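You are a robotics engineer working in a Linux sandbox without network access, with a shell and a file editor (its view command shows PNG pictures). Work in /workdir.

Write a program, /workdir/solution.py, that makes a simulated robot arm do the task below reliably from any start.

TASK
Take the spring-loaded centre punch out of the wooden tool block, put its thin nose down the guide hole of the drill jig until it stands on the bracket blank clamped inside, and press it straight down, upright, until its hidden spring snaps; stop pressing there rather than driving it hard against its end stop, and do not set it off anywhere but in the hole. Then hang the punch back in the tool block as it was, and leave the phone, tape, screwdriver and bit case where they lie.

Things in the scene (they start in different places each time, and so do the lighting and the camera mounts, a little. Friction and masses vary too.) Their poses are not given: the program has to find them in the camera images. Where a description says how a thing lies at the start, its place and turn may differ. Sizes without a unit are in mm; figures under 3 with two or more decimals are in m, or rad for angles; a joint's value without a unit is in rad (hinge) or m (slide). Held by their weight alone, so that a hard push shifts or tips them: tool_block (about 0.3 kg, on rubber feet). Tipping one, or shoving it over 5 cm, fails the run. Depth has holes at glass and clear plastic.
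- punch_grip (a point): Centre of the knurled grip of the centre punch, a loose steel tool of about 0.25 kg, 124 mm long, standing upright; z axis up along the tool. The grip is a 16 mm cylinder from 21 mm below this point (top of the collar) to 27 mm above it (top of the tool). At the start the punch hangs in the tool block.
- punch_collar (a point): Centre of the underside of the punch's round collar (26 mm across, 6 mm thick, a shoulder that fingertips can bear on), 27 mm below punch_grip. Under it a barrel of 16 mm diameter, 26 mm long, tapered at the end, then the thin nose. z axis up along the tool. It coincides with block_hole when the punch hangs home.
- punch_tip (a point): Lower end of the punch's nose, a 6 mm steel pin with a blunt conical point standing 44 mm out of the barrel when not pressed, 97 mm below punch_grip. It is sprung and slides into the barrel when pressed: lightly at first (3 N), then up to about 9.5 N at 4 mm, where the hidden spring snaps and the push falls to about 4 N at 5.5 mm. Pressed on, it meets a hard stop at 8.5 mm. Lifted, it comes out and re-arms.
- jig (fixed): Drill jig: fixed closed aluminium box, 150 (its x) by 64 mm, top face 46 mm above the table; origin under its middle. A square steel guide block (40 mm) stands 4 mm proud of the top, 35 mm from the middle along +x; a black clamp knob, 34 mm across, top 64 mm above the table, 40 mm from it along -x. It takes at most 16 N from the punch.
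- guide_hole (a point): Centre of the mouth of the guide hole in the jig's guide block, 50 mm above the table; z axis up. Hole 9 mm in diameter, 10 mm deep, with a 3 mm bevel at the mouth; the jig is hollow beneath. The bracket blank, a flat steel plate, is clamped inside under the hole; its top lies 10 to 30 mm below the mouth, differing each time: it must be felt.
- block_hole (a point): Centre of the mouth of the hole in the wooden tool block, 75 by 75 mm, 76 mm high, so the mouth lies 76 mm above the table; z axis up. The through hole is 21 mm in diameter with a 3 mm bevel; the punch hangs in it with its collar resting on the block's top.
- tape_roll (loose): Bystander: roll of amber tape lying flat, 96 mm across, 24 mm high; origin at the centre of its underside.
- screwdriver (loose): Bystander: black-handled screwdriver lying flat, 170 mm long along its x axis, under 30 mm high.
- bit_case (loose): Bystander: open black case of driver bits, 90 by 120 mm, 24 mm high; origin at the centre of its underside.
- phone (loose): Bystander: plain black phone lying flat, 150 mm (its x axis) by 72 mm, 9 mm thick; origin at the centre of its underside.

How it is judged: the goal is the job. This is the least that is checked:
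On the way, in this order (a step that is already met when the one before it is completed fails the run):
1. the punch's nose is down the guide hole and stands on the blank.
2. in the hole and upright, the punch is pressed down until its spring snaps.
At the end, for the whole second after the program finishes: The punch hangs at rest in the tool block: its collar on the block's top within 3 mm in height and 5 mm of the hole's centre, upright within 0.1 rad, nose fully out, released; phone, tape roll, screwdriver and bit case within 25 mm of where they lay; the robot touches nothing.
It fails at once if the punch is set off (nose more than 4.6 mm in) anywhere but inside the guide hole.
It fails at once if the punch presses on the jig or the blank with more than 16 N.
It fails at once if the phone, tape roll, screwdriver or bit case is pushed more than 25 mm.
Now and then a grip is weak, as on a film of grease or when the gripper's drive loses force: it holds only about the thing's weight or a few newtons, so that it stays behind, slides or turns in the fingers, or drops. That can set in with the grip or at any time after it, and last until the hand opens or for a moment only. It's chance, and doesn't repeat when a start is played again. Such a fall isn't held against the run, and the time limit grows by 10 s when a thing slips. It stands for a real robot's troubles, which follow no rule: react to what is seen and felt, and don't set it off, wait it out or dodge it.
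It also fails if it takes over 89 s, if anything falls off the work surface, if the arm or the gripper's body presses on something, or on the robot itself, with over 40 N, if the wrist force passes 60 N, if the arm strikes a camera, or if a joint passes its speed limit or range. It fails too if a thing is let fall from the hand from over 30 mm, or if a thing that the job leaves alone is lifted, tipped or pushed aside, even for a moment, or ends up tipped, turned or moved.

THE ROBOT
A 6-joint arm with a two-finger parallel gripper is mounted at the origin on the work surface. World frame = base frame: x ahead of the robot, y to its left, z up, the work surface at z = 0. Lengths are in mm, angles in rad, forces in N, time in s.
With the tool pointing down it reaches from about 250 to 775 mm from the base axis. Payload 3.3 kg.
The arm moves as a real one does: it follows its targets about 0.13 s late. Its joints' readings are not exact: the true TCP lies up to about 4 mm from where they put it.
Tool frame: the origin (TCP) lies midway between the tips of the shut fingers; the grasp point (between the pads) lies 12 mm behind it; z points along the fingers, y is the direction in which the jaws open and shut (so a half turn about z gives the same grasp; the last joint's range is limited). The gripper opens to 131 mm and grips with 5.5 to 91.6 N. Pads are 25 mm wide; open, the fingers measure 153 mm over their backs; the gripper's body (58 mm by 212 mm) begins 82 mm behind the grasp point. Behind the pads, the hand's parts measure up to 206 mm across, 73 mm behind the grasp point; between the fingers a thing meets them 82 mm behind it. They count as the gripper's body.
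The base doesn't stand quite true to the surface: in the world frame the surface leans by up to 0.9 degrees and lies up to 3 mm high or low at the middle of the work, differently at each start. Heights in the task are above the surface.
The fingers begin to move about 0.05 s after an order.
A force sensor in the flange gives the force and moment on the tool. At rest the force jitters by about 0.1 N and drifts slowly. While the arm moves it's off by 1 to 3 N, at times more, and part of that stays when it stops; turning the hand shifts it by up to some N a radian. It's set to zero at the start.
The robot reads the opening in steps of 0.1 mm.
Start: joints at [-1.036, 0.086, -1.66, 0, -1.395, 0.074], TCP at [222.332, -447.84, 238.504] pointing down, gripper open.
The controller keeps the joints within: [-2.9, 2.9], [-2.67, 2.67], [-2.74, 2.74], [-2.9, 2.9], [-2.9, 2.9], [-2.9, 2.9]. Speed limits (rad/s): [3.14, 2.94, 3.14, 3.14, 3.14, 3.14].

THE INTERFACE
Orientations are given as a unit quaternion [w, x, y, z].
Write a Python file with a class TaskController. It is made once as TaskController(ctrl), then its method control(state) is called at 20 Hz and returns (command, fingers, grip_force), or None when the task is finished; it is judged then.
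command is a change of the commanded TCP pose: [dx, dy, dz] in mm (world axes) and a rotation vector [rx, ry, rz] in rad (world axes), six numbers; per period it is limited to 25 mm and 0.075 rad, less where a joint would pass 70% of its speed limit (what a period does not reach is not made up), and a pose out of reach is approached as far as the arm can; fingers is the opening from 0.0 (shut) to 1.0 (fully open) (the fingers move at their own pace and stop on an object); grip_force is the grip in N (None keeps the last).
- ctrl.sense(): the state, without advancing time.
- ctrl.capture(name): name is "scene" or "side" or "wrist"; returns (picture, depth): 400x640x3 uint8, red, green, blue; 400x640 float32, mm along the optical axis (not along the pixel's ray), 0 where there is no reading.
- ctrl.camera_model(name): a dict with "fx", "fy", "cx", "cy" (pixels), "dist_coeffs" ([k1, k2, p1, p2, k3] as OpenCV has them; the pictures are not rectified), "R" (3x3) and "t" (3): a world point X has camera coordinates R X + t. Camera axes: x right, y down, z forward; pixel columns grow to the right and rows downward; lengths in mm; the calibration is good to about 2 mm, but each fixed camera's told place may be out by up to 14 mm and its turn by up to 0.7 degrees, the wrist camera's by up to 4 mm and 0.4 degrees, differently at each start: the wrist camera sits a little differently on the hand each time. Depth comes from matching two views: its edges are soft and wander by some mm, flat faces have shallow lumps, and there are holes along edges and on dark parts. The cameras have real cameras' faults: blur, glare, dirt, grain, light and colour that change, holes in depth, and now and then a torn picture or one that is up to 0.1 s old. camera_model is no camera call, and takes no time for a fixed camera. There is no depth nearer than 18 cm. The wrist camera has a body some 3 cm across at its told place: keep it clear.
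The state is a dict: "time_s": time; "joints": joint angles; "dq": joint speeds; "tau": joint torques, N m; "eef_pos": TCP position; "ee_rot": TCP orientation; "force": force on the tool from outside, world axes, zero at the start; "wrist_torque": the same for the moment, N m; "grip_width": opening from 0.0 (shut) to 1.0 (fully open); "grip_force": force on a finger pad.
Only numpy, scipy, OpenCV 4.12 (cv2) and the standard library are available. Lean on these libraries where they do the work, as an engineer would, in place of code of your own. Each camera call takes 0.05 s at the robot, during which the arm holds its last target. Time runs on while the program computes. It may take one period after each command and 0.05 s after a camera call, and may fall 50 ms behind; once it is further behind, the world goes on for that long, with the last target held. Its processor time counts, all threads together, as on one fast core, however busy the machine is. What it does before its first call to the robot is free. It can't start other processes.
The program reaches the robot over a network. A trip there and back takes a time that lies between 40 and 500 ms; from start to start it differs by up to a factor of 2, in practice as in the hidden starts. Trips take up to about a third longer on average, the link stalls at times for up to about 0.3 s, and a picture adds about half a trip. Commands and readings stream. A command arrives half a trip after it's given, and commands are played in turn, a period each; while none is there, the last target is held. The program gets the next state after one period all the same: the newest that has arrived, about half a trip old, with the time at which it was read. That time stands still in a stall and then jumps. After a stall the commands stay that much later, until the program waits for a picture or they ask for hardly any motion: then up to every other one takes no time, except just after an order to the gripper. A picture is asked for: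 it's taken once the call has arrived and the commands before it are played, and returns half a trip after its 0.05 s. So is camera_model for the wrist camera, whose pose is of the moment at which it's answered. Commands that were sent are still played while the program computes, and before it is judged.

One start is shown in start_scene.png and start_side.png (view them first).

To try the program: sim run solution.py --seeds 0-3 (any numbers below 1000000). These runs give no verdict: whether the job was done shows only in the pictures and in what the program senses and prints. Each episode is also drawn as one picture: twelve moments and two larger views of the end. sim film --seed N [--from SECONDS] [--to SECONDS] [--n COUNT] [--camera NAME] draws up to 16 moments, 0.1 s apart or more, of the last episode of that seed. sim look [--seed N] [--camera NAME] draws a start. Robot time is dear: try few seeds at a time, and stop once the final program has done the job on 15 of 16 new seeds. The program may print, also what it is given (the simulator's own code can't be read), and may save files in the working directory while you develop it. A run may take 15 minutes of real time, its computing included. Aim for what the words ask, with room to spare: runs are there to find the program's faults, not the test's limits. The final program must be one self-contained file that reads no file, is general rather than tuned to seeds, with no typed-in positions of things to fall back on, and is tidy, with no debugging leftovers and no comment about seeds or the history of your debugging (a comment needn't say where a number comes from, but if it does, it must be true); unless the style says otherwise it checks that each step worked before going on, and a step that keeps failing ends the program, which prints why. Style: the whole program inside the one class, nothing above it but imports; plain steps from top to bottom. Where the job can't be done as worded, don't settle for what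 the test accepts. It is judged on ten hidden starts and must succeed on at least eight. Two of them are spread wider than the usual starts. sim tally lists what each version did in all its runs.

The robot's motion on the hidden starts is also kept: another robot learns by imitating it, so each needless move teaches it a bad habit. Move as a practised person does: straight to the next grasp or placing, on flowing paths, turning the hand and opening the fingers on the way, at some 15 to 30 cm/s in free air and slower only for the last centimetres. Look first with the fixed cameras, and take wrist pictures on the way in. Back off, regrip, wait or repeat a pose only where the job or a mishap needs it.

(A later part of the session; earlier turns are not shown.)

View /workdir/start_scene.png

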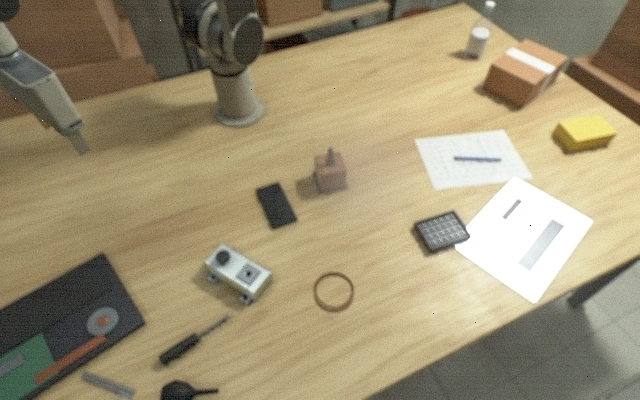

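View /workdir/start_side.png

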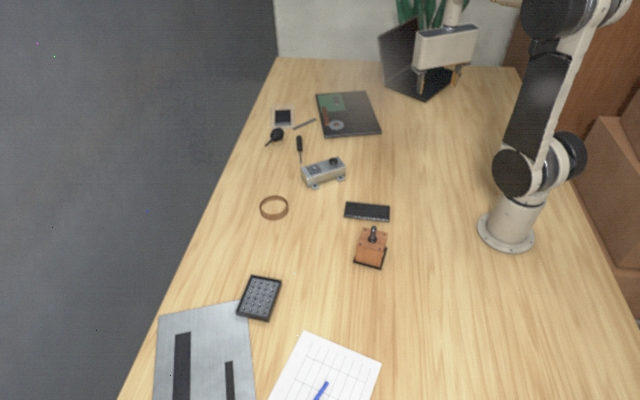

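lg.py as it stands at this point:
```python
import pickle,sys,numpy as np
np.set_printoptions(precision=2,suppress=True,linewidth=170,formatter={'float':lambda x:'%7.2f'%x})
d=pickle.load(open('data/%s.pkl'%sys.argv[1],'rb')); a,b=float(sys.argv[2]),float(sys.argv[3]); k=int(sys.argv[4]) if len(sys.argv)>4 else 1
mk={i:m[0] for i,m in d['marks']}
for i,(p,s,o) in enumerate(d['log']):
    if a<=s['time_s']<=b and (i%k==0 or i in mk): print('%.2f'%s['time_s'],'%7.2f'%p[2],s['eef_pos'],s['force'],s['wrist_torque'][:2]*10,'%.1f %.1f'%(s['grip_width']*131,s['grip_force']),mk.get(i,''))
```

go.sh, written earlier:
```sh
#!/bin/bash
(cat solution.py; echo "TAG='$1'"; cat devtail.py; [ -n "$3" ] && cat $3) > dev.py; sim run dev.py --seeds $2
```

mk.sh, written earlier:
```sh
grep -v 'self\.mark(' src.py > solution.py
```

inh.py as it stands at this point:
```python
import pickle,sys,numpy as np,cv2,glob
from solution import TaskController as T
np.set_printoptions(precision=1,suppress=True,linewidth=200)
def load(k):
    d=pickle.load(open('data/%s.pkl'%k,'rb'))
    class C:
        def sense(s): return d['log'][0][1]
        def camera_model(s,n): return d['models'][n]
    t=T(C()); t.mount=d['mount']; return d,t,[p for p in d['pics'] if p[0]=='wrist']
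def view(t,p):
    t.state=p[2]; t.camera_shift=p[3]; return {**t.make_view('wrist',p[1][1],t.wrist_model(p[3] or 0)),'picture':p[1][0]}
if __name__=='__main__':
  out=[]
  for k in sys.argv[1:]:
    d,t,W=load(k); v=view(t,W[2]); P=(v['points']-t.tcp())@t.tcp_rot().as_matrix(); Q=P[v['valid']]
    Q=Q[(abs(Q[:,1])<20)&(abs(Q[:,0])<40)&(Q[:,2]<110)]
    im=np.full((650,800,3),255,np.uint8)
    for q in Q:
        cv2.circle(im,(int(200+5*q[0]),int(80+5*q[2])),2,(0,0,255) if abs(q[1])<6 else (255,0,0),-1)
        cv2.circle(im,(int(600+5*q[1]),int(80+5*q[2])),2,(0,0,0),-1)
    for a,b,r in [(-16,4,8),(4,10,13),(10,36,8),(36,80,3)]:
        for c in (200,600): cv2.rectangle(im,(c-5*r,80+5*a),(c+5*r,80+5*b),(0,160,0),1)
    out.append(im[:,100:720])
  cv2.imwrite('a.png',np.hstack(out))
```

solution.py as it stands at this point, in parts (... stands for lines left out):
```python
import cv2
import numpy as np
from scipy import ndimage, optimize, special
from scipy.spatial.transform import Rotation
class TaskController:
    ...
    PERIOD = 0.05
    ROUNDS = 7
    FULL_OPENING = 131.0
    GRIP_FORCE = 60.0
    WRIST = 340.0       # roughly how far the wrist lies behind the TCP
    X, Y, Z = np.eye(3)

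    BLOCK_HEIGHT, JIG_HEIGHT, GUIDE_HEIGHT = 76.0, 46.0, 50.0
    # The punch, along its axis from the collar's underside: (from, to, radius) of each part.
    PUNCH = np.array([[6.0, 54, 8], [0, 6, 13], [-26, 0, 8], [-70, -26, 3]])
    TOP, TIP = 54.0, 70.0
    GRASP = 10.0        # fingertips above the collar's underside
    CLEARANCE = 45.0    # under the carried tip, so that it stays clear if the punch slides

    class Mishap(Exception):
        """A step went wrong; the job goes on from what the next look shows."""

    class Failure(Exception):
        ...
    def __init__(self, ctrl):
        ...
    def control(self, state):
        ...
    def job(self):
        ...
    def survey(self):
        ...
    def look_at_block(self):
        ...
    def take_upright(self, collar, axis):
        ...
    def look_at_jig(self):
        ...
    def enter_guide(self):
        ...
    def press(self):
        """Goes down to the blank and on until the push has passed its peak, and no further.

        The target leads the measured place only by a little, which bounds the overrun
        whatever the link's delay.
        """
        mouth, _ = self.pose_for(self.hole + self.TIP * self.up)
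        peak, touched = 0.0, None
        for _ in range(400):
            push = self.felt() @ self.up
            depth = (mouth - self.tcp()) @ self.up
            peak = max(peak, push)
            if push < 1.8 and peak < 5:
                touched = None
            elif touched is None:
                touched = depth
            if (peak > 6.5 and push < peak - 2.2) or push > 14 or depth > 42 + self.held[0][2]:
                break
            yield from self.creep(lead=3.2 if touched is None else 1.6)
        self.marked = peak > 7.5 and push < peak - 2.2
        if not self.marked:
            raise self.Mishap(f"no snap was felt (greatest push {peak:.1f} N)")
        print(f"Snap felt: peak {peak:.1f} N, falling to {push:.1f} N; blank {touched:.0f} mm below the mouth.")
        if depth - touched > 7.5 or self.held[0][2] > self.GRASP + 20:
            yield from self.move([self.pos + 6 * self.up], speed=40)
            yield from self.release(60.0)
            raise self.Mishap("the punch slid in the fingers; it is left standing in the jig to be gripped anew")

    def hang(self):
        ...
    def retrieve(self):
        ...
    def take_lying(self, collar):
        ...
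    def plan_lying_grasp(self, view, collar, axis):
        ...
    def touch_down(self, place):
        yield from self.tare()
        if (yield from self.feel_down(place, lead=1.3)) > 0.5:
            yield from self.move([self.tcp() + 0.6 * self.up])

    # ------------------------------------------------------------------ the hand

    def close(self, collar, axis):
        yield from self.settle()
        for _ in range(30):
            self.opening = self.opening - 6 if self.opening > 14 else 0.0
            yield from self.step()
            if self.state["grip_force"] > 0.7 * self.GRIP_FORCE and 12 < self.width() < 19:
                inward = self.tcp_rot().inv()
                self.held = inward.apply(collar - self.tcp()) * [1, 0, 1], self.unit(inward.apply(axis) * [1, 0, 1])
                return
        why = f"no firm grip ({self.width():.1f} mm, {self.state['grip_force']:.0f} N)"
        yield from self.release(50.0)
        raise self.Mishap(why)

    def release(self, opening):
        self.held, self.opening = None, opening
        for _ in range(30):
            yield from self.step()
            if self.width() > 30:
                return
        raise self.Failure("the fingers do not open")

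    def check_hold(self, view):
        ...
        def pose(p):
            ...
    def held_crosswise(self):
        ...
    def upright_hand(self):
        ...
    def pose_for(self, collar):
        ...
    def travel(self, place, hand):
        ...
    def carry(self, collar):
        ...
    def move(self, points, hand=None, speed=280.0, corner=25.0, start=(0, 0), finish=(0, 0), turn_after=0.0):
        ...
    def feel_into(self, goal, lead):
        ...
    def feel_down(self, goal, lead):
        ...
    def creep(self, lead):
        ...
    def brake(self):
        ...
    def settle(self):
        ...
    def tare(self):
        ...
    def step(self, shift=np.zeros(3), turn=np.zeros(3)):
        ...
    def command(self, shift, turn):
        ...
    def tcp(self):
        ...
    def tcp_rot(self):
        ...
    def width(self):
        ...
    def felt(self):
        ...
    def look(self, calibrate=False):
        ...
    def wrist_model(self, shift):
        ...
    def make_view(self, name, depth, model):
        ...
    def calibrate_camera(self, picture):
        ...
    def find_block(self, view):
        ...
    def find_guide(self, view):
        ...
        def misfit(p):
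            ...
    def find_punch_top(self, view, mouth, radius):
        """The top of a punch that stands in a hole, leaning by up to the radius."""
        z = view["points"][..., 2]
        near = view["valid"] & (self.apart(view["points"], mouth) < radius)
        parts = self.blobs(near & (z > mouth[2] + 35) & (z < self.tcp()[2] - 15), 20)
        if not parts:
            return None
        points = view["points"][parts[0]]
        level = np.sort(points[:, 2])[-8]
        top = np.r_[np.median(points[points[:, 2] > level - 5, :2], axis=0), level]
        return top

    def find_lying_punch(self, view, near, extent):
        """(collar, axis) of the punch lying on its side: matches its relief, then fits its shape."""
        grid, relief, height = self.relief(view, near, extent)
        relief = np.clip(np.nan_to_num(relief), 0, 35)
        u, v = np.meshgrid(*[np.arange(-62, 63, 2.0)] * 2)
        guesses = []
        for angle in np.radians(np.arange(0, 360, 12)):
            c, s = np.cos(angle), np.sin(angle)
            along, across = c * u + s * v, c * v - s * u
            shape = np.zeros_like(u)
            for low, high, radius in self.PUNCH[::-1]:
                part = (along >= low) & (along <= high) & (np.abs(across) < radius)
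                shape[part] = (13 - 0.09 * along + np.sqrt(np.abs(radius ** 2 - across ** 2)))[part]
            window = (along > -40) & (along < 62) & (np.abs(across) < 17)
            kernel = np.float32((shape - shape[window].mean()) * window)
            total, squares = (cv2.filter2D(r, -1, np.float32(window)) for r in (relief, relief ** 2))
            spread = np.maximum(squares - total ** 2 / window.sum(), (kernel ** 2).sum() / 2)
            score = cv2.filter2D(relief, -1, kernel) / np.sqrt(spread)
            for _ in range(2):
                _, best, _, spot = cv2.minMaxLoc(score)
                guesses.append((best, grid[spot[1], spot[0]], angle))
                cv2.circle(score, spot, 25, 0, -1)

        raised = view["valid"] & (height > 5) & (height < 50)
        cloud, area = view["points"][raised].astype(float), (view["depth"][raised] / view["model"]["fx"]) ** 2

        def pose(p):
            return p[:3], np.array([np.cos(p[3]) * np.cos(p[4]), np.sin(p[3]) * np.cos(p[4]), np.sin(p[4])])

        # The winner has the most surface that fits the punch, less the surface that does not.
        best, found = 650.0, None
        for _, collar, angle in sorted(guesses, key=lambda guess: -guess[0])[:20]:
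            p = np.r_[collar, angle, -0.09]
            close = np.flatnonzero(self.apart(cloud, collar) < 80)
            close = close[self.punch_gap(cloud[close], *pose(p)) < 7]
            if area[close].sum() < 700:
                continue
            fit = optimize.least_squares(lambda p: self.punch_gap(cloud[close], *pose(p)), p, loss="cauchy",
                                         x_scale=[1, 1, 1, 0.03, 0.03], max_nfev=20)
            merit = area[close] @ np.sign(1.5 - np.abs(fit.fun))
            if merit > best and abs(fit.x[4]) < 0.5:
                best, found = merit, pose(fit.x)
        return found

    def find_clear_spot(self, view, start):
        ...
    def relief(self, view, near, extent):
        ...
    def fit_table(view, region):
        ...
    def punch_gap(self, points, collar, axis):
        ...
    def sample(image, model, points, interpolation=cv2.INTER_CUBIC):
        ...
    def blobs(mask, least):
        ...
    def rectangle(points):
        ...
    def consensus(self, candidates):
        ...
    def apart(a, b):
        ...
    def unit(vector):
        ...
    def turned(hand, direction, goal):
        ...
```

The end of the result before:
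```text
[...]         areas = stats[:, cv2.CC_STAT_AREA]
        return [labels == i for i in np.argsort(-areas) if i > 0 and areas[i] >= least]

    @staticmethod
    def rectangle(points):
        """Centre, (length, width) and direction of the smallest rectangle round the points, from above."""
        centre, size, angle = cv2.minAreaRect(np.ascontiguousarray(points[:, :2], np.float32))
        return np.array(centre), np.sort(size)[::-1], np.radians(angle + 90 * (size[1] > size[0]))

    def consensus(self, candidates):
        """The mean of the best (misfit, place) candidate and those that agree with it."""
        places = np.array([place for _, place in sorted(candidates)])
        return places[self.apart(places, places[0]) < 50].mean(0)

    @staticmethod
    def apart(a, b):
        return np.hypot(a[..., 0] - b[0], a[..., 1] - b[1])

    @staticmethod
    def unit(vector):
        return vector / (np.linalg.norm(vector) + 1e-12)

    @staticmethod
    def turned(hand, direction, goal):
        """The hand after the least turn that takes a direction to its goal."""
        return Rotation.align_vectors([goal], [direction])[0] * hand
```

```bash
cd /workdir; python3 - <<'E'
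s=open('src.py').read()
def rep(a,b):
    global s
    assert s.count(a)==1,(s.count(a),a); s=s.replace(a,b)
rep('''        top = np.r_[np.median(points[points[:, 2] > level - 5, :2], axis=0), level]
        self.mark("top", top - mouth, len(points))
        return top
''','''        return np.r_[np.median(points[points[:, 2] > level - 5, :2], axis=0), level]
''')
rep('''        for _ in range(30):
            self.opening = self''','''        for _ in range(20):
            self.opening = self''')
rep('''    def close(self, collar, axis):
''','''    def close(self, collar, axis):
        """Shuts the fingers gently, checks the grip and notes how the punch sits in them."""
''')
open('src.py','w').write(s)
E
sh mk.sh; sed -n 286,440p solution.py; cat > i1.py <<'E'

_Rec2 = TaskController
class TaskController(_Rec2):
    on=0
    def press(s):
        s.on+=1
        yield from super().press()
    def command(s,shift,turn):
        c,f,g=super().command(shift,turn)
        if s.on==1 and s.held is not None: f=16.2/131
        if s.on==1 and s.held is None: s.on=2
        return c,f,g
E
./go.sh d 36-37 i1.py | cut -c1-130
```

```text
        if (yield from self.feel_down(place, lead=1.3)) > 0.5:
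            yield from self.move([self.tcp() + 0.6 * self.up])

    # ------------------------------------------------------------------ the hand

    def close(self, collar, axis):
        """Shuts the fingers gently, checks the grip and notes how the punch sits in them."""
        yield from self.settle()
        for _ in range(20):
            self.opening = self.opening - 6 if self.opening > 14 else 0.0
            yield from self.step()
            if self.state["grip_force"] > 0.7 * self.GRIP_FORCE and 12 < self.width() < 19:
                inward = self.tcp_rot().inv()
                self.held = inward.apply(collar - self.tcp()) * [1, 0, 1], self.unit(inward.apply(axis) * [1, 0, 1])
                return
        why = f"no firm grip ({self.width():.1f} mm, {self.state['grip_force']:.0f} N)"
        yield from self.release(50.0)
        raise self.Mishap(why)

    def release(self, opening):
        self.held, self.opening = None, opening
        for _ in range(30):
            yield from self.step()
            if self.width() > 30:
                return
        raise self.Failure("the fingers do not open")

    def check_hold(self, view):
        """Measures how the punch sits in the fingers: it may have slid or turned."""
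        points = self.tcp_rot().inv().apply(view["points"][view["valid"]] - self.tcp())
        nearby = points[(np.abs(points[:, 1]) < 12) & (np.abs(points[:, 0]) < 45) & (points[:, 2] < 105)]
        points = nearby[np.abs(nearby[:, 1]) < 6]
        if len(points) < 30:
            return

        def pose(p):
            return np.array([p[0] + np.tan(p[2]) * (p[1] + 12), 0, p[1]]), -np.array([np.sin(p[2]), 0, np.cos(p[2])])

        # The collar's top shows as the most crowded level.
        levels = np.arange(-2.0, 56)
        crowd = (np.abs(points[:, 2] - levels[:, None]) < 1.5).sum(1)
        starts = [[0, levels[np.argmax(crowd)] + 6, turn] for turn in (-0.15, 0, 0.15)]
        fits = [optimize.least_squares(lambda p: np.r_[self.punch_gap(points, *pose(p)), p[0]], start,
                                       loss="cauchy", f_scale=0.7, x_scale=[1, 1, 0.02])
                for start in [[0, self.held[0][2], 0]] + starts]
        best = min(fits, key=lambda fit: fit.cost)
        collar, axis = pose((fits[0] if fits[0].cost < 1.2 * best.cost else best).x)
        tip = collar - self.TIP * axis
        flat = nearby * [1, 0, 1]
        nose = nearby[(self.punch_gap(flat, collar, axis) < 1.5) & ((flat - tip) @ axis < 35)]
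        nose_seen = len(nose) >= 6
        if nose_seen and abs(np.median(nose[:, 1])) > 1.2:
            tip[1] = np.median(nose[:, 1])
        if not nose_seen and np.linalg.norm(tip - self.held[0] + self.TIP * self.held[1]) < 4:
            return
        if np.linalg.norm(axis - self.held[1]) < 0.03:      # not worth turning the hand for
            axis = self.held[1]
        self.held = tip + self.TIP * axis, axis

    def held_crosswise(self):
        return abs(self.held[1][0]) > 0.55

    def upright_hand(self):
        hand = Rotation.from_matrix(np.c_[self.heading, np.cross(-self.Z, self.heading), -self.Z])
        return self.turned(hand, self.Z, self.up)

    def pose_for(self, collar):
        """The TCP's place and turn that hold the punch upright with its collar at the given place."""
        hand = self.upright_hand()
        hand = self.turned(hand, hand.apply(self.held[1]), self.up)
        return collar - hand.apply(self.held[0]), hand

    # ------------------------------------------------------------------ motion

    def travel(self, place, hand):
        """Moves the empty hand, first drawing the fingers clear of whatever stands between them."""
        rise = place[2] - self.pos[2]
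        yield from self.move([self.pos + rise * self.up, place] if rise > 15 else [place], hand, corner=20)

    def carry(self, collar):
        """Draws the punch straight out of where it is and brings it, upright, over a place."""
        if self.held_crosswise():
            # The wrist has room to one side of the block, not between the block and the base.
            side = np.copysign(1, np.cross(self.pos, self.rot.apply(self.X))[2])
            self.heading = side * self.unit(np.cross(self.Z, self.block))
            place, hand = self.pose_for(collar)
            yield from self.move([self.pos * [1, 1, 0] + (collar[2] + 25) * self.Z], speed=200)
            yield from self.move([place], hand, speed=200)
            return
        place, hand = self.pose_for(collar)
        tip = self.pos + self.rot.apply(self.held[0] - self.TIP * self.held[1])
        rise = self.block[2] + self.CLEARANCE + 5 - tip[2]
        if rise < 35 and self.apart(place, self.pos) < 60:
            yield from self.move([place], hand)
            return
        in_guide = self.hole[2] - tip[2] if self.apart(tip, self.hole) < 20 else 0
        out = self.pos + max(rise, 0) * self.rot.apply(self.held[1])
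        yield from self.move([out, place], hand, corner=35, turn_after=max(rise - 35, 0),
                             start=(in_guide, 50) if in_guide > 0 else (15, 60))

    def move(self, points, hand=None, speed=280.0, corner=25.0, start=(0, 0), finish=(0, 0), turn_after=0.0):
        """Follows straight lines with rounded corners, turning the hand on the way.

        start and finish are (length, speed) of slower stretches at the ends.
        """
        acceleration = 700.0
        knots = [self.pos, *points]
        path = [self.pos]
        u = np.linspace(0, 1, 40)[:, None]
        for a, b, c in zip(knots, knots[1:], knots[2:]):
            p, q = (b + (n - b) * min(0.6, corner / (np.linalg.norm(n - b) + 1e-9)) for n in (a, c))
            path.extend((1 - u) ** 2 * p + 2 * u * (1 - u) * b + u ** 2 * q)
        path = np.array(path + [knots[-1]])
        length = np.r_[0, np.cumsum(np.linalg.norm(np.diff(path, axis=0), axis=1))]
        s = np.linspace(0, length[-1] + 1e-6, int(length[-1] / 2) + 5)
        path = np.stack([np.interp(s, length, x) for x in path.T], 1)

        bend = np.linalg.norm(np.diff(path, 2, axis=0), axis=1) / s[1] ** 2
        v = np.r_[0, np.minimum(speed, np.sqrt(1.5 * acceleration / (bend + 1e-9))), 0]
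        v = np.where(s < start[0], np.minimum(v, start[1]), v)
        v = np.where(s[-1] - s < finish[0], np.minimum(v, finish[1]), v)
        v = np.sqrt(np.min(v ** 2 + 2 * acceleration * np.abs(s[:, None] - s), axis=1))
        t = np.r_[0, np.cumsum(2 * s[1] / (v[1:] + v[:-1]))]

        turn = np.zeros(3) if hand is None else (hand * self.rot.inv()).as_rotvec()
        if s[-1] < 0.5 and np.linalg.norm(turn) < 0.002:
            return
        wait = min(np.interp(turn_after, s, t) / t[-1], 0.8)
        duration = max(t[-1], 1.4 * np.linalg.norm(turn) / (1 - wait))
        share = np.linspace(0, 1, int(duration / self.PERIOD) + 2)
        route = np.stack([np.interp(share * t[-1], t, x) for x in path.T], 1)
        u = np.clip((share - wait) / (1 - wait), 0, 1)
        for shift, part in zip(np.diff(route, axis=0), np.diff(u * u * (3 - 2 * u))):
            yield from self.step(shift, part * turn)
            if self.state["force"] @ self.unit(shift) < -20:
                yield from self.move([self.tcp() - 10 * self.unit(shift)])
                raise self.Mishap("the hand ran into something")

    def feel_into(self, goal, lead):
        """Creeps down into a hole. If the rim is in the way, lifts a little and tries beside it."""
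        aside = np.cross(self.up, self.heading)
        offset = np.zeros(3)
        spares = [4 * self.heading, -4 * self.heading, 4 * aside, -4 * aside]
        for _ in range(7):
            left = yield from self.feel_down(goal, lead)
            if left < 0.5:
                return True
            side = self.felt() * [1, 1, 0]
            if np.linalg.norm(side) > 1.3:      # the bevel points the way
                offset = offset + 2 * self.unit(side)
            elif spares:
                offset = spares.pop(0)
            else:
                break
            above = goal + offset + (left + 5) * self.up
seed 36: ran (33.77 s, 1.07 s of it while the program computed)
  peaks (forces smoothed over 0.04 s; joint_speed as a share of its limit): {'wrist_N': 3.8, 'joint_speed': 0.26}
  printed:
    0.03 cal 0.9 0.9 0.617
    4.14 cal 0.9 0.9 0.67
    4.14 block [452.73 282.37] [74.28 74.12]
    5.79 held [0.16 0.   9.53] [ 0.  0. -1.]
    9.36 hold [-0.03  0.    9.98] [ 0.01 -0.   -1.  ] [-0.38  0.   79.98] 133 31 1 [18.15 36.98 18.15 22.7 ]
    9.36 guide [ 632.64 -248.79    1.45   50.01] 1029 0.849
    17.31 press 2.951 2.432 9.009 52.351
    Mishap at 17.3 s: no snap was felt (greatest push 3.0 N)
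    24.32 hang 0.206 [-0.35 -0.22  0.4 ]
    25.83 cal 0.9 0.9 0.571
    25.83 block [452.91 282.27] [74.67 74.52]
    30.21 cand 827.269 [ 686.83 -381.74   14.39] [ 0.35  0.93 -0.1 ]
    30.21 cand 242.54 [ 688.79 -375.64   14.09] [-0.33 -0.94 -0.  ]
    30.21 cand 330.409 [ 696.56 -459.95   19.07] [0.78 0.62 0.02]
    30.21 cand 525.334 [ 716.74 -443.51   19.73] [-0.77 -0.64 -0.02]
    30.21 cand 884.426 [ 686.78 -381.83   14.58] [ 0.35  0.93 -0.11]
    30.21 cand 262.21 [ 714.95 -444.18   19.72] [-0.71 -0.7  -0.03]
    30.21 cand 498.649 [ 697.07 -459.8    19.29] [ 0.72  0.69 -0.01]
    30.21 cand 374.58 [ 688.93 -375.56   13.88] [-0.42 -0.91  0.03]
    30.21 cand 704.941 [ 687.14 -381.72   14.62] [ 0.34  0.94 -0.11]
    30.21 cand 486.388 [ 717.91 -441.74   19.49] [-0.8  -0.6  -0.04]
    32.16 cand 1129.278 [ 685.29 -380.25   13.69] [ 0.34  0.94 -0.11]
    32.16 cand 349.131 [ 687.66 -374.3    13.22] [-0.3  -0.95  0.03]
    32.16 cand 889.689 [ 715.73 -442.41   19.14] [-0.76 -0.65 -0.02]
    32.16 cand 814.73 [ 696.45 -459.11   18.57] [0.76 0.65 0.02]
    32.16 cand 875.433 [ 715.72 -442.23   19.14] [-0.75 -0.66 -0.02]
    32.16 cand 1078.685 [ 685.32 -380.27   13.7 ] [ 0.34  0.94 -0.11]
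    32.16 cand 923.336 [ 696.27 -459.26   18.52] [0.75 0.66 0.02]
    32.16 cand 348.719 [ 687.95 -374.34   13.47] [-0.38 -0.92  0.01]
    32.16 cand 974.252 [ 685.31 -380.25   13.66] [ 0.34  0.94 -0.11]
    32.16 cand 797.374 [ 715.89 -442.48   19.05] [-0.78 -0.63 -0.03]
    32.16 cand 819.131 [ 697.65 -457.93   18.52] [0.78 0.63 0.01]
    Stopped: the dropped punch lies where the hand cannot get at it
    key d_302695
seed 37: ran (41.03 s, 0.48 s of it while the program computed)
  peaks (forces smoothed over 0.04 s; joint_speed as a share of its limit): {'wrist_N': 9.08, 'joint_speed': 0.27}
  printed:
    0.03 cal -1.3 -1.3 0.515
    2.67 cal -1.3 -1.3 0.604
    2.67 block [ 505.25 -211.26] [74.99 74.12]
    4.17 held [-0.48  0.    9.96] [ 0.  0. -1.]
    7.22 hold [-1.18  0.    9.87] [ 0.02 -0.   -1.  ] [-2.41  0.   79.86] 152 59 1 [14.57 14.57 14.57 18.62]
    7.22 guide [612.11 203.34   0.24  50.14] 977 0.907
    12.67 press 7.463 4.252 22.82 35.884
    Mishap at 12.7 s: no snap was felt (greatest push 7.5 N)
    18.76 hang 0.489 [ 0.21 -0.12  0.6 ]
    20.20 cal -1.3 -1.2 0.562
    20.20 block [ 504.84 -210.76] [75.12 74.01]
    21.33 cand 155.902 [ 697.94 -414.99   22.47] [ 0.25 -0.95  0.16]
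    25.90 held [0.3  0.   9.81] [-0.  0. -1.]
    28.13 hold [-1.58  0.    9.43] [-0.04 -0.   -1.  ] [ 1.18  0.   79.38] 177 61 1 [27.34 27.34 27.34 30.56]
    28.13 guide [612.   202.88   1.81  50.03] 986 0.783
    32.83 press 9.999 7.499 27.111 31.827
    Snap felt: peak 10.0 N, falling to 7.5 N; blank 27 mm below the mouth.
    36.17 hold [-1.34  0.    9.53] [-0.04 -0.   -1.  ] [ 1.08  0.   79.49] 174 49 1 [30.97 30.97 30.97 35.45]
    38.22 hang 2.003 [-0.71  0.18  6.46]
    39.65 cal -1.3 -1.2 0.567
    39.65 block [ 504.34 -211.  ] [75.27 73.79]
    Done: the punch snapped in the guide hole and hangs in the block.
    key d_302329
seed 36 drawn, picture: /workdir/pics/film_48_36.png
seed 37 drawn, picture: /workdir/pics/film_48_37.png
2 run
```

```bash
cd /workdir; python3 lg.py d_252193 7 7.3; python3 - <<'E'
s=open('src.py').read()
def rep(a,b):
    global s
    assert s.count(a)==1,(s.count(a),a); s=s.replace(a,b)
rep('''        if len(points) < 30:
            return
''','''        if len(points) < 30:
            if self.state["force"][2] > -1.2:
                self.held = None
                raise self.Mishap("the punch is neither seen nor felt in the fingers")
            return
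''')
rep('''            if merit > 150: self.mark("cand", merit, *pose(fit.x))
            if merit > best and abs(fit.x[4]) < 0.5:
                best, found = merit, pose(fit.x)
        return found
''','''            if merit > 500: self.mark("cand", merit, *pose(fit.x), self.collar_step(cloud[close], *pose(fit.x)))
            if merit > best and abs(fit.x[4]) < 0.5 and self.collar_step(cloud[close], *pose(fit.x)) > 2:
                best, found = merit, pose(fit.x)
        return found

    @staticmethod
    def collar_step(points, collar, axis):
        """How far the collar stands out from the grip; a plain handle has no such step."""
        along = (points - collar) @ axis
        radius = np.linalg.norm(points - collar - along[:, None] * axis, axis=1)
        at_collar, at_grip = radius[np.abs(along - 3) < 2.5], radius[np.abs(along - 20) < 8]
        return np.median(at_collar) - np.median(at_grip) if len(at_collar) and len(at_grip) else 0.0
''')
open('src.py','w').write(s)
E
sed -i 's/from solution import/from src import/' inh.py; cat > off7.py <<'E'
from inh import *
o=[]
T.mark=lambda s,*a: o.append(a[1:]) if a[0]=='cand' else 0
for f in sorted(glob.glob('data/d_*.pkl')):
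    d,t,W=load(f[5:-4])
    for i,p in enumerate(W[1:]):
        if p[2]['grip_width']*131>45:
            o.clear(); t.find_lying_punch(view(t,p),t.tcp(),300)
            if o: print(f[5:-4],i,int(t.tcp()[2]),' | '.join('%d (%d %d %d) %.1f'%(a[0],*a[1],a[3]) for a in sorted(o,key=lambda a:-a[0])[:5]))
E
python3 off7.py
```

```text
7.12  175.37 [ 454.22 -224.05  177.66] [  -0.47    0.42   -2.03] [   0.01   -0.04] 15.8 5.5 
7.18  172.40 [ 454.29 -224.06  177.56] [  -0.44    0.86   -1.67] [  -0.04    0.01] 15.8 5.5 
7.23  168.42 [ 454.43 -224.34  177.23] [   0.03    0.85   -1.38] [   0.35    0.12] 15.8 5.5 
7.28  164.30 [ 454.91 -225.14  176.60] [  -0.81    1.19   -1.01] [   0.47    0.52] 15.8 5.5 
d_261231 0 224 900 (522 -204 19) 3.8 | 850 (522 -203 19) 4.0 | 838 (522 -203 19) 4.0
d_261231 1 139 1170 (522 -203 19) 4.0 | 1168 (522 -203 19) 4.0 | 1087 (522 -203 19) 4.0 | 564 (511 -223 17) -1.6 | 508 (503 -464 17) -0.7
d_265758 1 224 950 (606 -5 16) 4.2 | 934 (606 -5 16) 4.2 | 860 (606 -5 16) 4.3
d_265758 2 136 1071 (605 -5 15) 4.1 | 1019 (605 -5 15) 4.1 | 977 (605 -5 15) 4.2 | 740 (605 -5 15) 4.2 | 546 (597 -27 13) -1.7
d_265758 3 163 528 (790 -270 20) -0.2
d_273078 0 161 637 (593 -443 9) 0.1
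d_287422 1 224 904 (558 -26 15) 3.6 | 884 (558 -26 15) 3.6 | 881 (558 -26 15) 3.6 | 534 (561 -21 15) 3.6
d_287422 2 135 1200 (558 -26 14) 4.8 | 1141 (558 -26 14) 4.8 | 1123 (558 -26 14) 4.7 | 561 (570 -6 12) -2.7
d_287422 6 162 641 (712 400 21) 0.4
d_289880 3 161 554 (667 -344 17) 1.4
d_291444 0 225 1044 (615 26 18) 3.6 | 1000 (615 26 18) 3.6
d_291444 1 133 1109 (614 25 19) 4.0 | 1098 (614 25 19) 4.0
d_291444 2 167 506 (726 -426 24) 0.4
d_302329 0 161 501 (573 -449 12) 0.1
d_302329 3 162 716 (595 -445 12) 0.4
d_302329 8 161 980 (594 -445 12) 0.7 | 523 (595 -447 12) 0.1
d_302695 5 225 884 (686 -381 14) 4.5 | 818 (686 -381 14) 4.5 | 695 (687 -381 14) 4.6 | 560 (697 -459 19) 0.1 | 535 (716 -443 19) 0.2
d_302695 6 133 1140 (685 -380 13) 4.9 | 1080 (685 -380 13) 4.9 | 957 (685 -380 13) 4.9 | 905 (696 -459 18) 0.3 | 903 (715 -442 19) -0.2
d_302885 0 224 817 (552 14 16) 4.1 | 781 (551 14 16) 4.1 | 605 (552 15 16) 4.0
d_302885 1 132 875 (552 14 16) 4.4 | 846 (552 14 16) 4.4
d_314349 3 224 581 (785 -293 23) 0.3
d_321510 0 225 895 (558 88 17) 4.5 | 705 (558 89 17) 4.5
d_321510 1 138 885 (558 89 18) 4.4 | 537 (558 90 18) 4.6
```

```bash
cd /workdir; sed -i 's/best, found = 650.0/best, found = 500.0/; s/\*pose(fit.x)) > 2:/*pose(fit.x)) > 2.5:/' src.py; sh mk.sh; sed -i 's/f=16.2\/131/f=15.88\/131/' i1.py; ./go.sh d 36-37 i1.py | cut -c1-130; python3 lg.py d_302329 9.5 13 4
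```

```text
seed 36: ran (26.11 s, 1.07 s of it while the program computed)
  peaks (forces smoothed over 0.04 s; joint_speed as a share of its limit): {'wrist_N': 8.22, 'joint_speed': 0.42}
  printed:
    0.03 cal 0.9 0.9 0.617
    4.14 cal 0.9 0.9 0.67
    4.14 block [452.73 282.37] [74.28 74.12]
    5.89 held [0.15 0.   9.51] [ 0.  0. -1.]
    9.36 hold [-0.09  0.   10.04] [ 0.01 -0.   -1.  ] [-0.51  0.   80.04] 132 31 1 [16.47 35.24 16.47 20.52]
    9.36 guide [ 632.64 -248.79    1.45   50.01] 1029 0.841
    12.91 press 11.044 8.192 12.089 18.318
    Snap felt: peak 11.0 N, falling to 8.2 N; blank 12 mm below the mouth.
    Mishap at 16.6 s: the punch is neither seen nor felt in the fingers
    17.56 cal 0.9 0.9 0.589
    17.56 block [452.44 282.09] [75.11 74.22]
    22.07 cand 965.32 [ 794.31 -317.63   13.36] [-0.42 -0.91 -0.09] 3.877
    22.07 cand 1022.294 [ 794.24 -317.59   13.39] [-0.41 -0.91 -0.09] 3.784
    22.07 cand 647.228 [ 689.64 -384.51   18.51] [ 0.77 -0.64  0.  ] 0.904
    22.07 cand 925.558 [ 794.77 -317.35   13.52] [-0.43 -0.9  -0.09] 3.784
    24.49 cand 1119.861 [ 792.51 -315.64   12.61] [-0.41 -0.91 -0.09] 4.121
    24.49 cand 1131.806 [ 792.55 -315.64   12.61] [-0.41 -0.91 -0.09] 4.118
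    Stopped: the dropped punch lies where the hand cannot get at it
    key d_302695
seed 37: ran (30.18 s, 0.5 s of it while the program computed)
  peaks (forces smoothed over 0.04 s; joint_speed as a share of its limit): {'wrist_N': 8.19, 'joint_speed': 0.26}
  printed:
    0.03 cal -1.3 -1.3 0.515
    2.67 cal -1.3 -1.3 0.604
    2.67 block [ 505.25 -211.26] [74.99 74.12]
    4.17 held [-0.48  0.    9.96] [ 0.  0. -1.]
    7.22 hold [-1.18  0.    9.87] [ 0.02 -0.   -1.  ] [-2.41  0.   79.86] 152 59 1 [14.57 14.57 14.57 18.62]
    7.22 guide [612.11 203.34   0.24  50.14] 977 0.907
    11.47 press 10.713 7.471 27.294 33.068
    Snap felt: peak 10.7 N, falling to 7.5 N; blank 27 mm below the mouth.
    Mishap at 15.0 s: the punch is neither seen nor felt in the fingers
    15.95 cal -1.3 -1.2 0.584
    15.95 block [ 504.89 -210.77] [75.15 74.38]
    21.86 held [0.43 0.   9.75] [-0. -0. -1.]
    25.30 hold [-1.37  0.    9.32] [-0.01 -0.   -1.  ] [-0.65  0.   79.31] 149 60 1 [16.37 28.93 16.37 16.37]
    27.35 hang 2.167 [-0.67  0.59  5.16]
    28.79 cal -1.3 -1.2 0.559
    28.79 block [ 504.18 -210.97] [75.61 74.66]
    Done: the punch snapped in the guide hole and hangs in the block.
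    key d_302329
seed 36 drawn, picture: /workdir/pics/film_50_36.png
seed 37 drawn, picture: /workdir/pics/film_50_37.png
2 run
9.57  110.91 [ 613.12  203.46  113.93] [   0.13    0.12   -1.73] [   0.16   -0.07] 15.9 1.1 
9.77  107.71 [ 613.06  203.38  110.67] [  -0.45    0.46   -1.67] [   0.38    0.08] 15.9 1.1 
9.97  104.51 [ 613.05  203.34  107.48] [   0.47   -0.05   -2.10] [   0.32   -0.07] 15.9 1.1 
10.17  101.31 [ 613.08  203.29  104.31] [   0.33   -0.03   -1.84] [   0.32    0.03] 15.9 1.1 
10.37   98.11 [ 613.08  203.25  101.11] [   0.52   -0.16   -2.17] [   0.35   -0.04] 15.9 1.1 
10.57   94.91 [ 613.08  203.20   97.91] [   0.35   -0.17   -1.95] [   0.37    0.02] 15.9 1.1 
10.77   94.07 [ 613.31  203.24   95.33] [  -0.42    0.00    0.76] [  -0.12    0.61] 15.9 1.2 
10.97   92.53 [ 613.47  203.10   94.11] [  -0.05   -0.04    2.38] [   0.14    0.46] 15.9 1.5 
11.17   91.39 [ 613.63  203.04   92.97] [  -0.73    0.32    7.35] [  -0.76    2.04] 15.9 3.5 
11.37   90.49 [ 613.73  203.10   92.07] [  -0.65   -0.18    8.18] [  -0.80    2.79] 15.9 4.1 
11.47   91.47 [ 613.64  203.06   91.41] [  -0.70   -0.23    5.36] [  -0.41    1.93] 15.9 3.3 press
11.57   95.71 [ 613.42  202.97   90.40] [  -0.45   -0.09    3.75] [   0.20    0.39] 15.9 2.7 
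11.77  105.65 [ 612.88  202.76   90.15] [   1.65    1.26    2.11] [   1.93   -3.04] 15.9 2.9 
11.97  115.59 [ 611.64  202.21   99.29] [   0.23   -0.21   -1.84] [   0.43   -0.31] 15.9 1.0 
12.17  126.01 [ 612.72  202.59  111.98] [  -0.34    0.12   -2.54] [   0.44    0.05] 15.9 1.1 
12.37  154.79 [ 613.08  202.69  123.46] [  -0.48    1.09   -3.03] [   0.53   -0.11] 15.9 0.8 
12.57  194.96 [ 613.04  202.57  148.72] [   0.23   -0.29   -0.44] [   0.50   -0.12] 15.9 0.0 
12.77  206.61 [ 613.12  200.81  189.22] [  -0.13    0.55    0.24] [   1.41   -0.36] 15.9 0.0 
12.97  205.97 [ 606.99  173.16  207.59] [  -0.29    3.09    0.17] [   1.22   -0.67] 15.9 0.0
```

```bash
cd /workdir; python3 - <<'E'
s=open('src.py').read()
def rep(a,b):
    global s
    assert s.count(a)==1,(s.count(a),a); s=s.replace(a,b)
rep("GRASP = 10.0","GRASP = 12.0")
rep('''        if depth - touched > 7.5 or self.held[0][2] > self.GRASP + 20:
''','''        slid = depth - touched > 7.2 or self.held[0][2] > self.GRASP + 18
        if slid or self.state["grip_force"] < 0.5 * self.GRIP_FORCE:
''')
rep("the punch slid in the fingers; it is left","the grip is weak; the punch is left")
open('src.py','w').write(s)
E
sh mk.sh; grep -n "mark(" solution.py; python3 -m pyflakes solution.py 2>/dev/null; ./go.sh d 36 i1.py | cut -c1-130 | grep -v -e cal -e hold; sim run solution.py --seeds 100-107
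```

```text
seed 36: ran (60.96 s, 2.23 s of it while the program computed)
  peaks (forces smoothed over 0.04 s; joint_speed as a share of its limit): {'wrist_N': 49.41, 'joint_speed': 0.56}
  printed:
    4.14 block [452.73 282.37] [74.28 74.12]
    5.89 held [ 0.16  0.   11.52] [ 0.  0. -1.]
    9.36 guide [ 632.74 -248.86    1.45   50.02] 1019 0.855
    13.16 press 11.064 7.218 12.117 20.541
    Snap felt: peak 11.1 N, falling to 7.2 N; blank 12 mm below the mouth.
    Mishap at 13.7 s: the grip is weak; the punch is left standing in the jig to be gripped anew
    18.06 cand 1162.821 [693.12 -98.12  13.86] [ 0.96 -0.27 -0.08] 4.178
    18.06 cand 1150.705 [693.13 -98.05  13.93] [ 0.96 -0.28 -0.09] 4.159
    18.06 cand 1053.134 [693.11 -98.    14.02] [ 0.96 -0.27 -0.09] 4.308
    20.07 cand 1074.135 [690.91 -96.98  12.94] [ 0.95 -0.29 -0.1 ] 4.327
    20.07 cand 1065.192 [690.93 -96.88  12.99] [ 0.95 -0.29 -0.1 ] 4.256
    20.07 cand 535.671 [697.23 -98.85  12.42] [-0.97  0.24  0.03] 4.213
    20.07 cand 864.71 [690.98 -97.09  12.98] [ 0.95 -0.31 -0.09] 4.371
    20.07 lying 0 [690.91 -96.98  12.94] [ 0.95 -0.29 -0.1 ] [ 711.86 -103.35    2.86]
    Mishap at 23.0 s: the hand ran into something
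    25.18 cand 1021.83 [691.6  -97.35  11.79] [ 0.96 -0.28 -0.08] 4.365
    25.18 cand 1023.428 [691.75 -97.36  11.83] [ 0.95 -0.28 -0.08] 4.417
    26.74 cand 1055.707 [691.45 -97.06  12.92] [ 0.95 -0.29 -0.1 ] 4.213
    26.74 cand 1066.467 [691.42 -96.94  12.95] [ 0.95 -0.3  -0.1 ] 4.275
    26.74 cand 557.35 [698.06 -98.79  12.59] [-0.96  0.28  0.07] 4.331
    26.74 cand 803.698 [691.52 -97.12  13.03] [ 0.95 -0.31 -0.09] 4.174
    26.74 lying 0 [691.42 -96.94  12.95] [ 0.95 -0.3  -0.1 ] [ 712.31 -103.47    2.8 ]
    30.68 held [-21.45  -0.   -10.88] [ 0.99 -0.    0.1 ]
    36.80 cand 1159.69 [ 527.12 -114.86   14.39] [ 0.95 -0.29 -0.1 ] 4.049
    36.80 cand 1196.084 [ 527.14 -114.84   14.41] [ 0.95 -0.3  -0.1 ] 4.028
    36.80 cand 669.36 [ 533.93 -116.77   14.06] [-0.96  0.26  0.05] 4.123
    36.80 cand 952.813 [ 527.21 -114.93   14.38] [ 0.95 -0.31 -0.09] 4.127
    36.80 lying 0.5 [ 527.14 -114.84   14.41] [ 0.95 -0.3  -0.1 ] [ 551.85 -122.55    9.91]
    42.34 held [-25.08  -0.     7.9 ] [ 0.92  0.   -0.39]
    55.20 hang 4.797 [-0.39  0.17  4.68]
    59.56 block [452.11 282.96] [74.5  74.29]
    Done: the punch snapped in the guide hole and hangs in the block.
    key d_302695
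seed 36 drawn, picture: /workdir/pics/film_51_36.png
1 run
seed 100: ran (21.35 s, 0.05 s of it while the program computed)
  peaks (forces smoothed over 0.04 s; joint_speed as a share of its limit): {'wrist_N': 10.94, 'joint_speed': 0.25}
  printed:
    Snap felt: peak 11.0 N, falling to 8.7 N; blank 19 mm below the mouth.
    Done: the punch snapped in the guide hole and hangs in the block.
seed 101: ran (21.38 s, 0.11 s of it while the program computed)
  peaks (forces smoothed over 0.04 s; joint_speed as a share of its limit): {'wrist_N': 7.92, 'joint_speed': 0.18}
  printed:
    Snap felt: peak 10.7 N, falling to 8.1 N; blank 30 mm below the mouth.
    Done: the punch snapped in the guide hole and hangs in the block.
seed 102: ran (19.16 s, 0.05 s of it while the program computed)
  peaks (forces smoothed over 0.04 s; joint_speed as a share of its limit): {'wrist_N': 8.17, 'joint_speed': 0.22}
  printed:
    Snap felt: peak 11.1 N, falling to 7.5 N; blank 19 mm below the mouth.
    Done: the punch snapped in the guide hole and hangs in the block.
seed 103: ran (18.03 s, 0.11 s of it while the program computed)
  peaks (forces smoothed over 0.04 s; joint_speed as a share of its limit): {'wrist_N': 8.54, 'joint_speed': 0.17}
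  printed:
    Snap felt: peak 10.6 N, falling to 6.8 N; blank 12 mm below the mouth.
    Done: the punch snapped in the guide hole and hangs in the block.
seed 104: ran (20.36 s, 0.05 s of it while the program computed)
  peaks (forces smoothed over 0.04 s; joint_speed as a share of its limit): {'wrist_N': 8.15, 'joint_speed': 0.22}
  printed:
    Snap felt: peak 9.8 N, falling to 5.9 N; blank 14 mm below the mouth.
    Done: the punch snapped in the guide hole and hangs in the block.
seed 105: ran (21.04 s, 0.05 s of it while the program computed)
  peaks (forces smoothed over 0.04 s; joint_speed as a share of its limit): {'wrist_N': 8.43, 'joint_speed': 0.23}
  printed:
    Snap felt: peak 10.2 N, falling to 6.3 N; blank 25 mm below the mouth.
    Done: the punch snapped in the guide hole and hangs in the block.
seed 106: ran (19.48 s, 0.05 s of it while the program computed)
  peaks (forces smoothed over 0.04 s; joint_speed as a share of its limit): {'wrist_N': 8.51, 'joint_speed': 0.19}
  printed:
    Snap felt: peak 10.7 N, falling to 8.4 N; blank 27 mm below the mouth.
    Done: the punch snapped in the guide hole and hangs in the block.
seed 107: ran (21.47 s, 0.1 s of it while the program computed)
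  peaks (forces smoothed over 0.04 s; joint_speed as a share of its limit): {'wrist_N': 8.11, 'joint_speed': 0.23}
  printed:
    Snap felt: peak 10.6 N, falling to 7.8 N; blank 28 mm below the mouth.
    Done: the punch snapped in the guide hole and hangs in the block.
seed 100 drawn, picture: /workdir/pics/film_59_100.png
seed 101 drawn, picture: /workdir/pics/film_59_101.png
seed 102 drawn, picture: /workdir/pics/film_59_102.png
seed 103 drawn, picture: /workdir/pics/film_59_103.png
seed 104 drawn, picture: /workdir/pics/film_59_104.png
seed 105 drawn, picture: /workdir/pics/film_59_105.png
seed 106 drawn, picture: /workdir/pics/film_59_106.png
seed 107 drawn, picture: /workdir/pics/film_59_107.png
8 run
```

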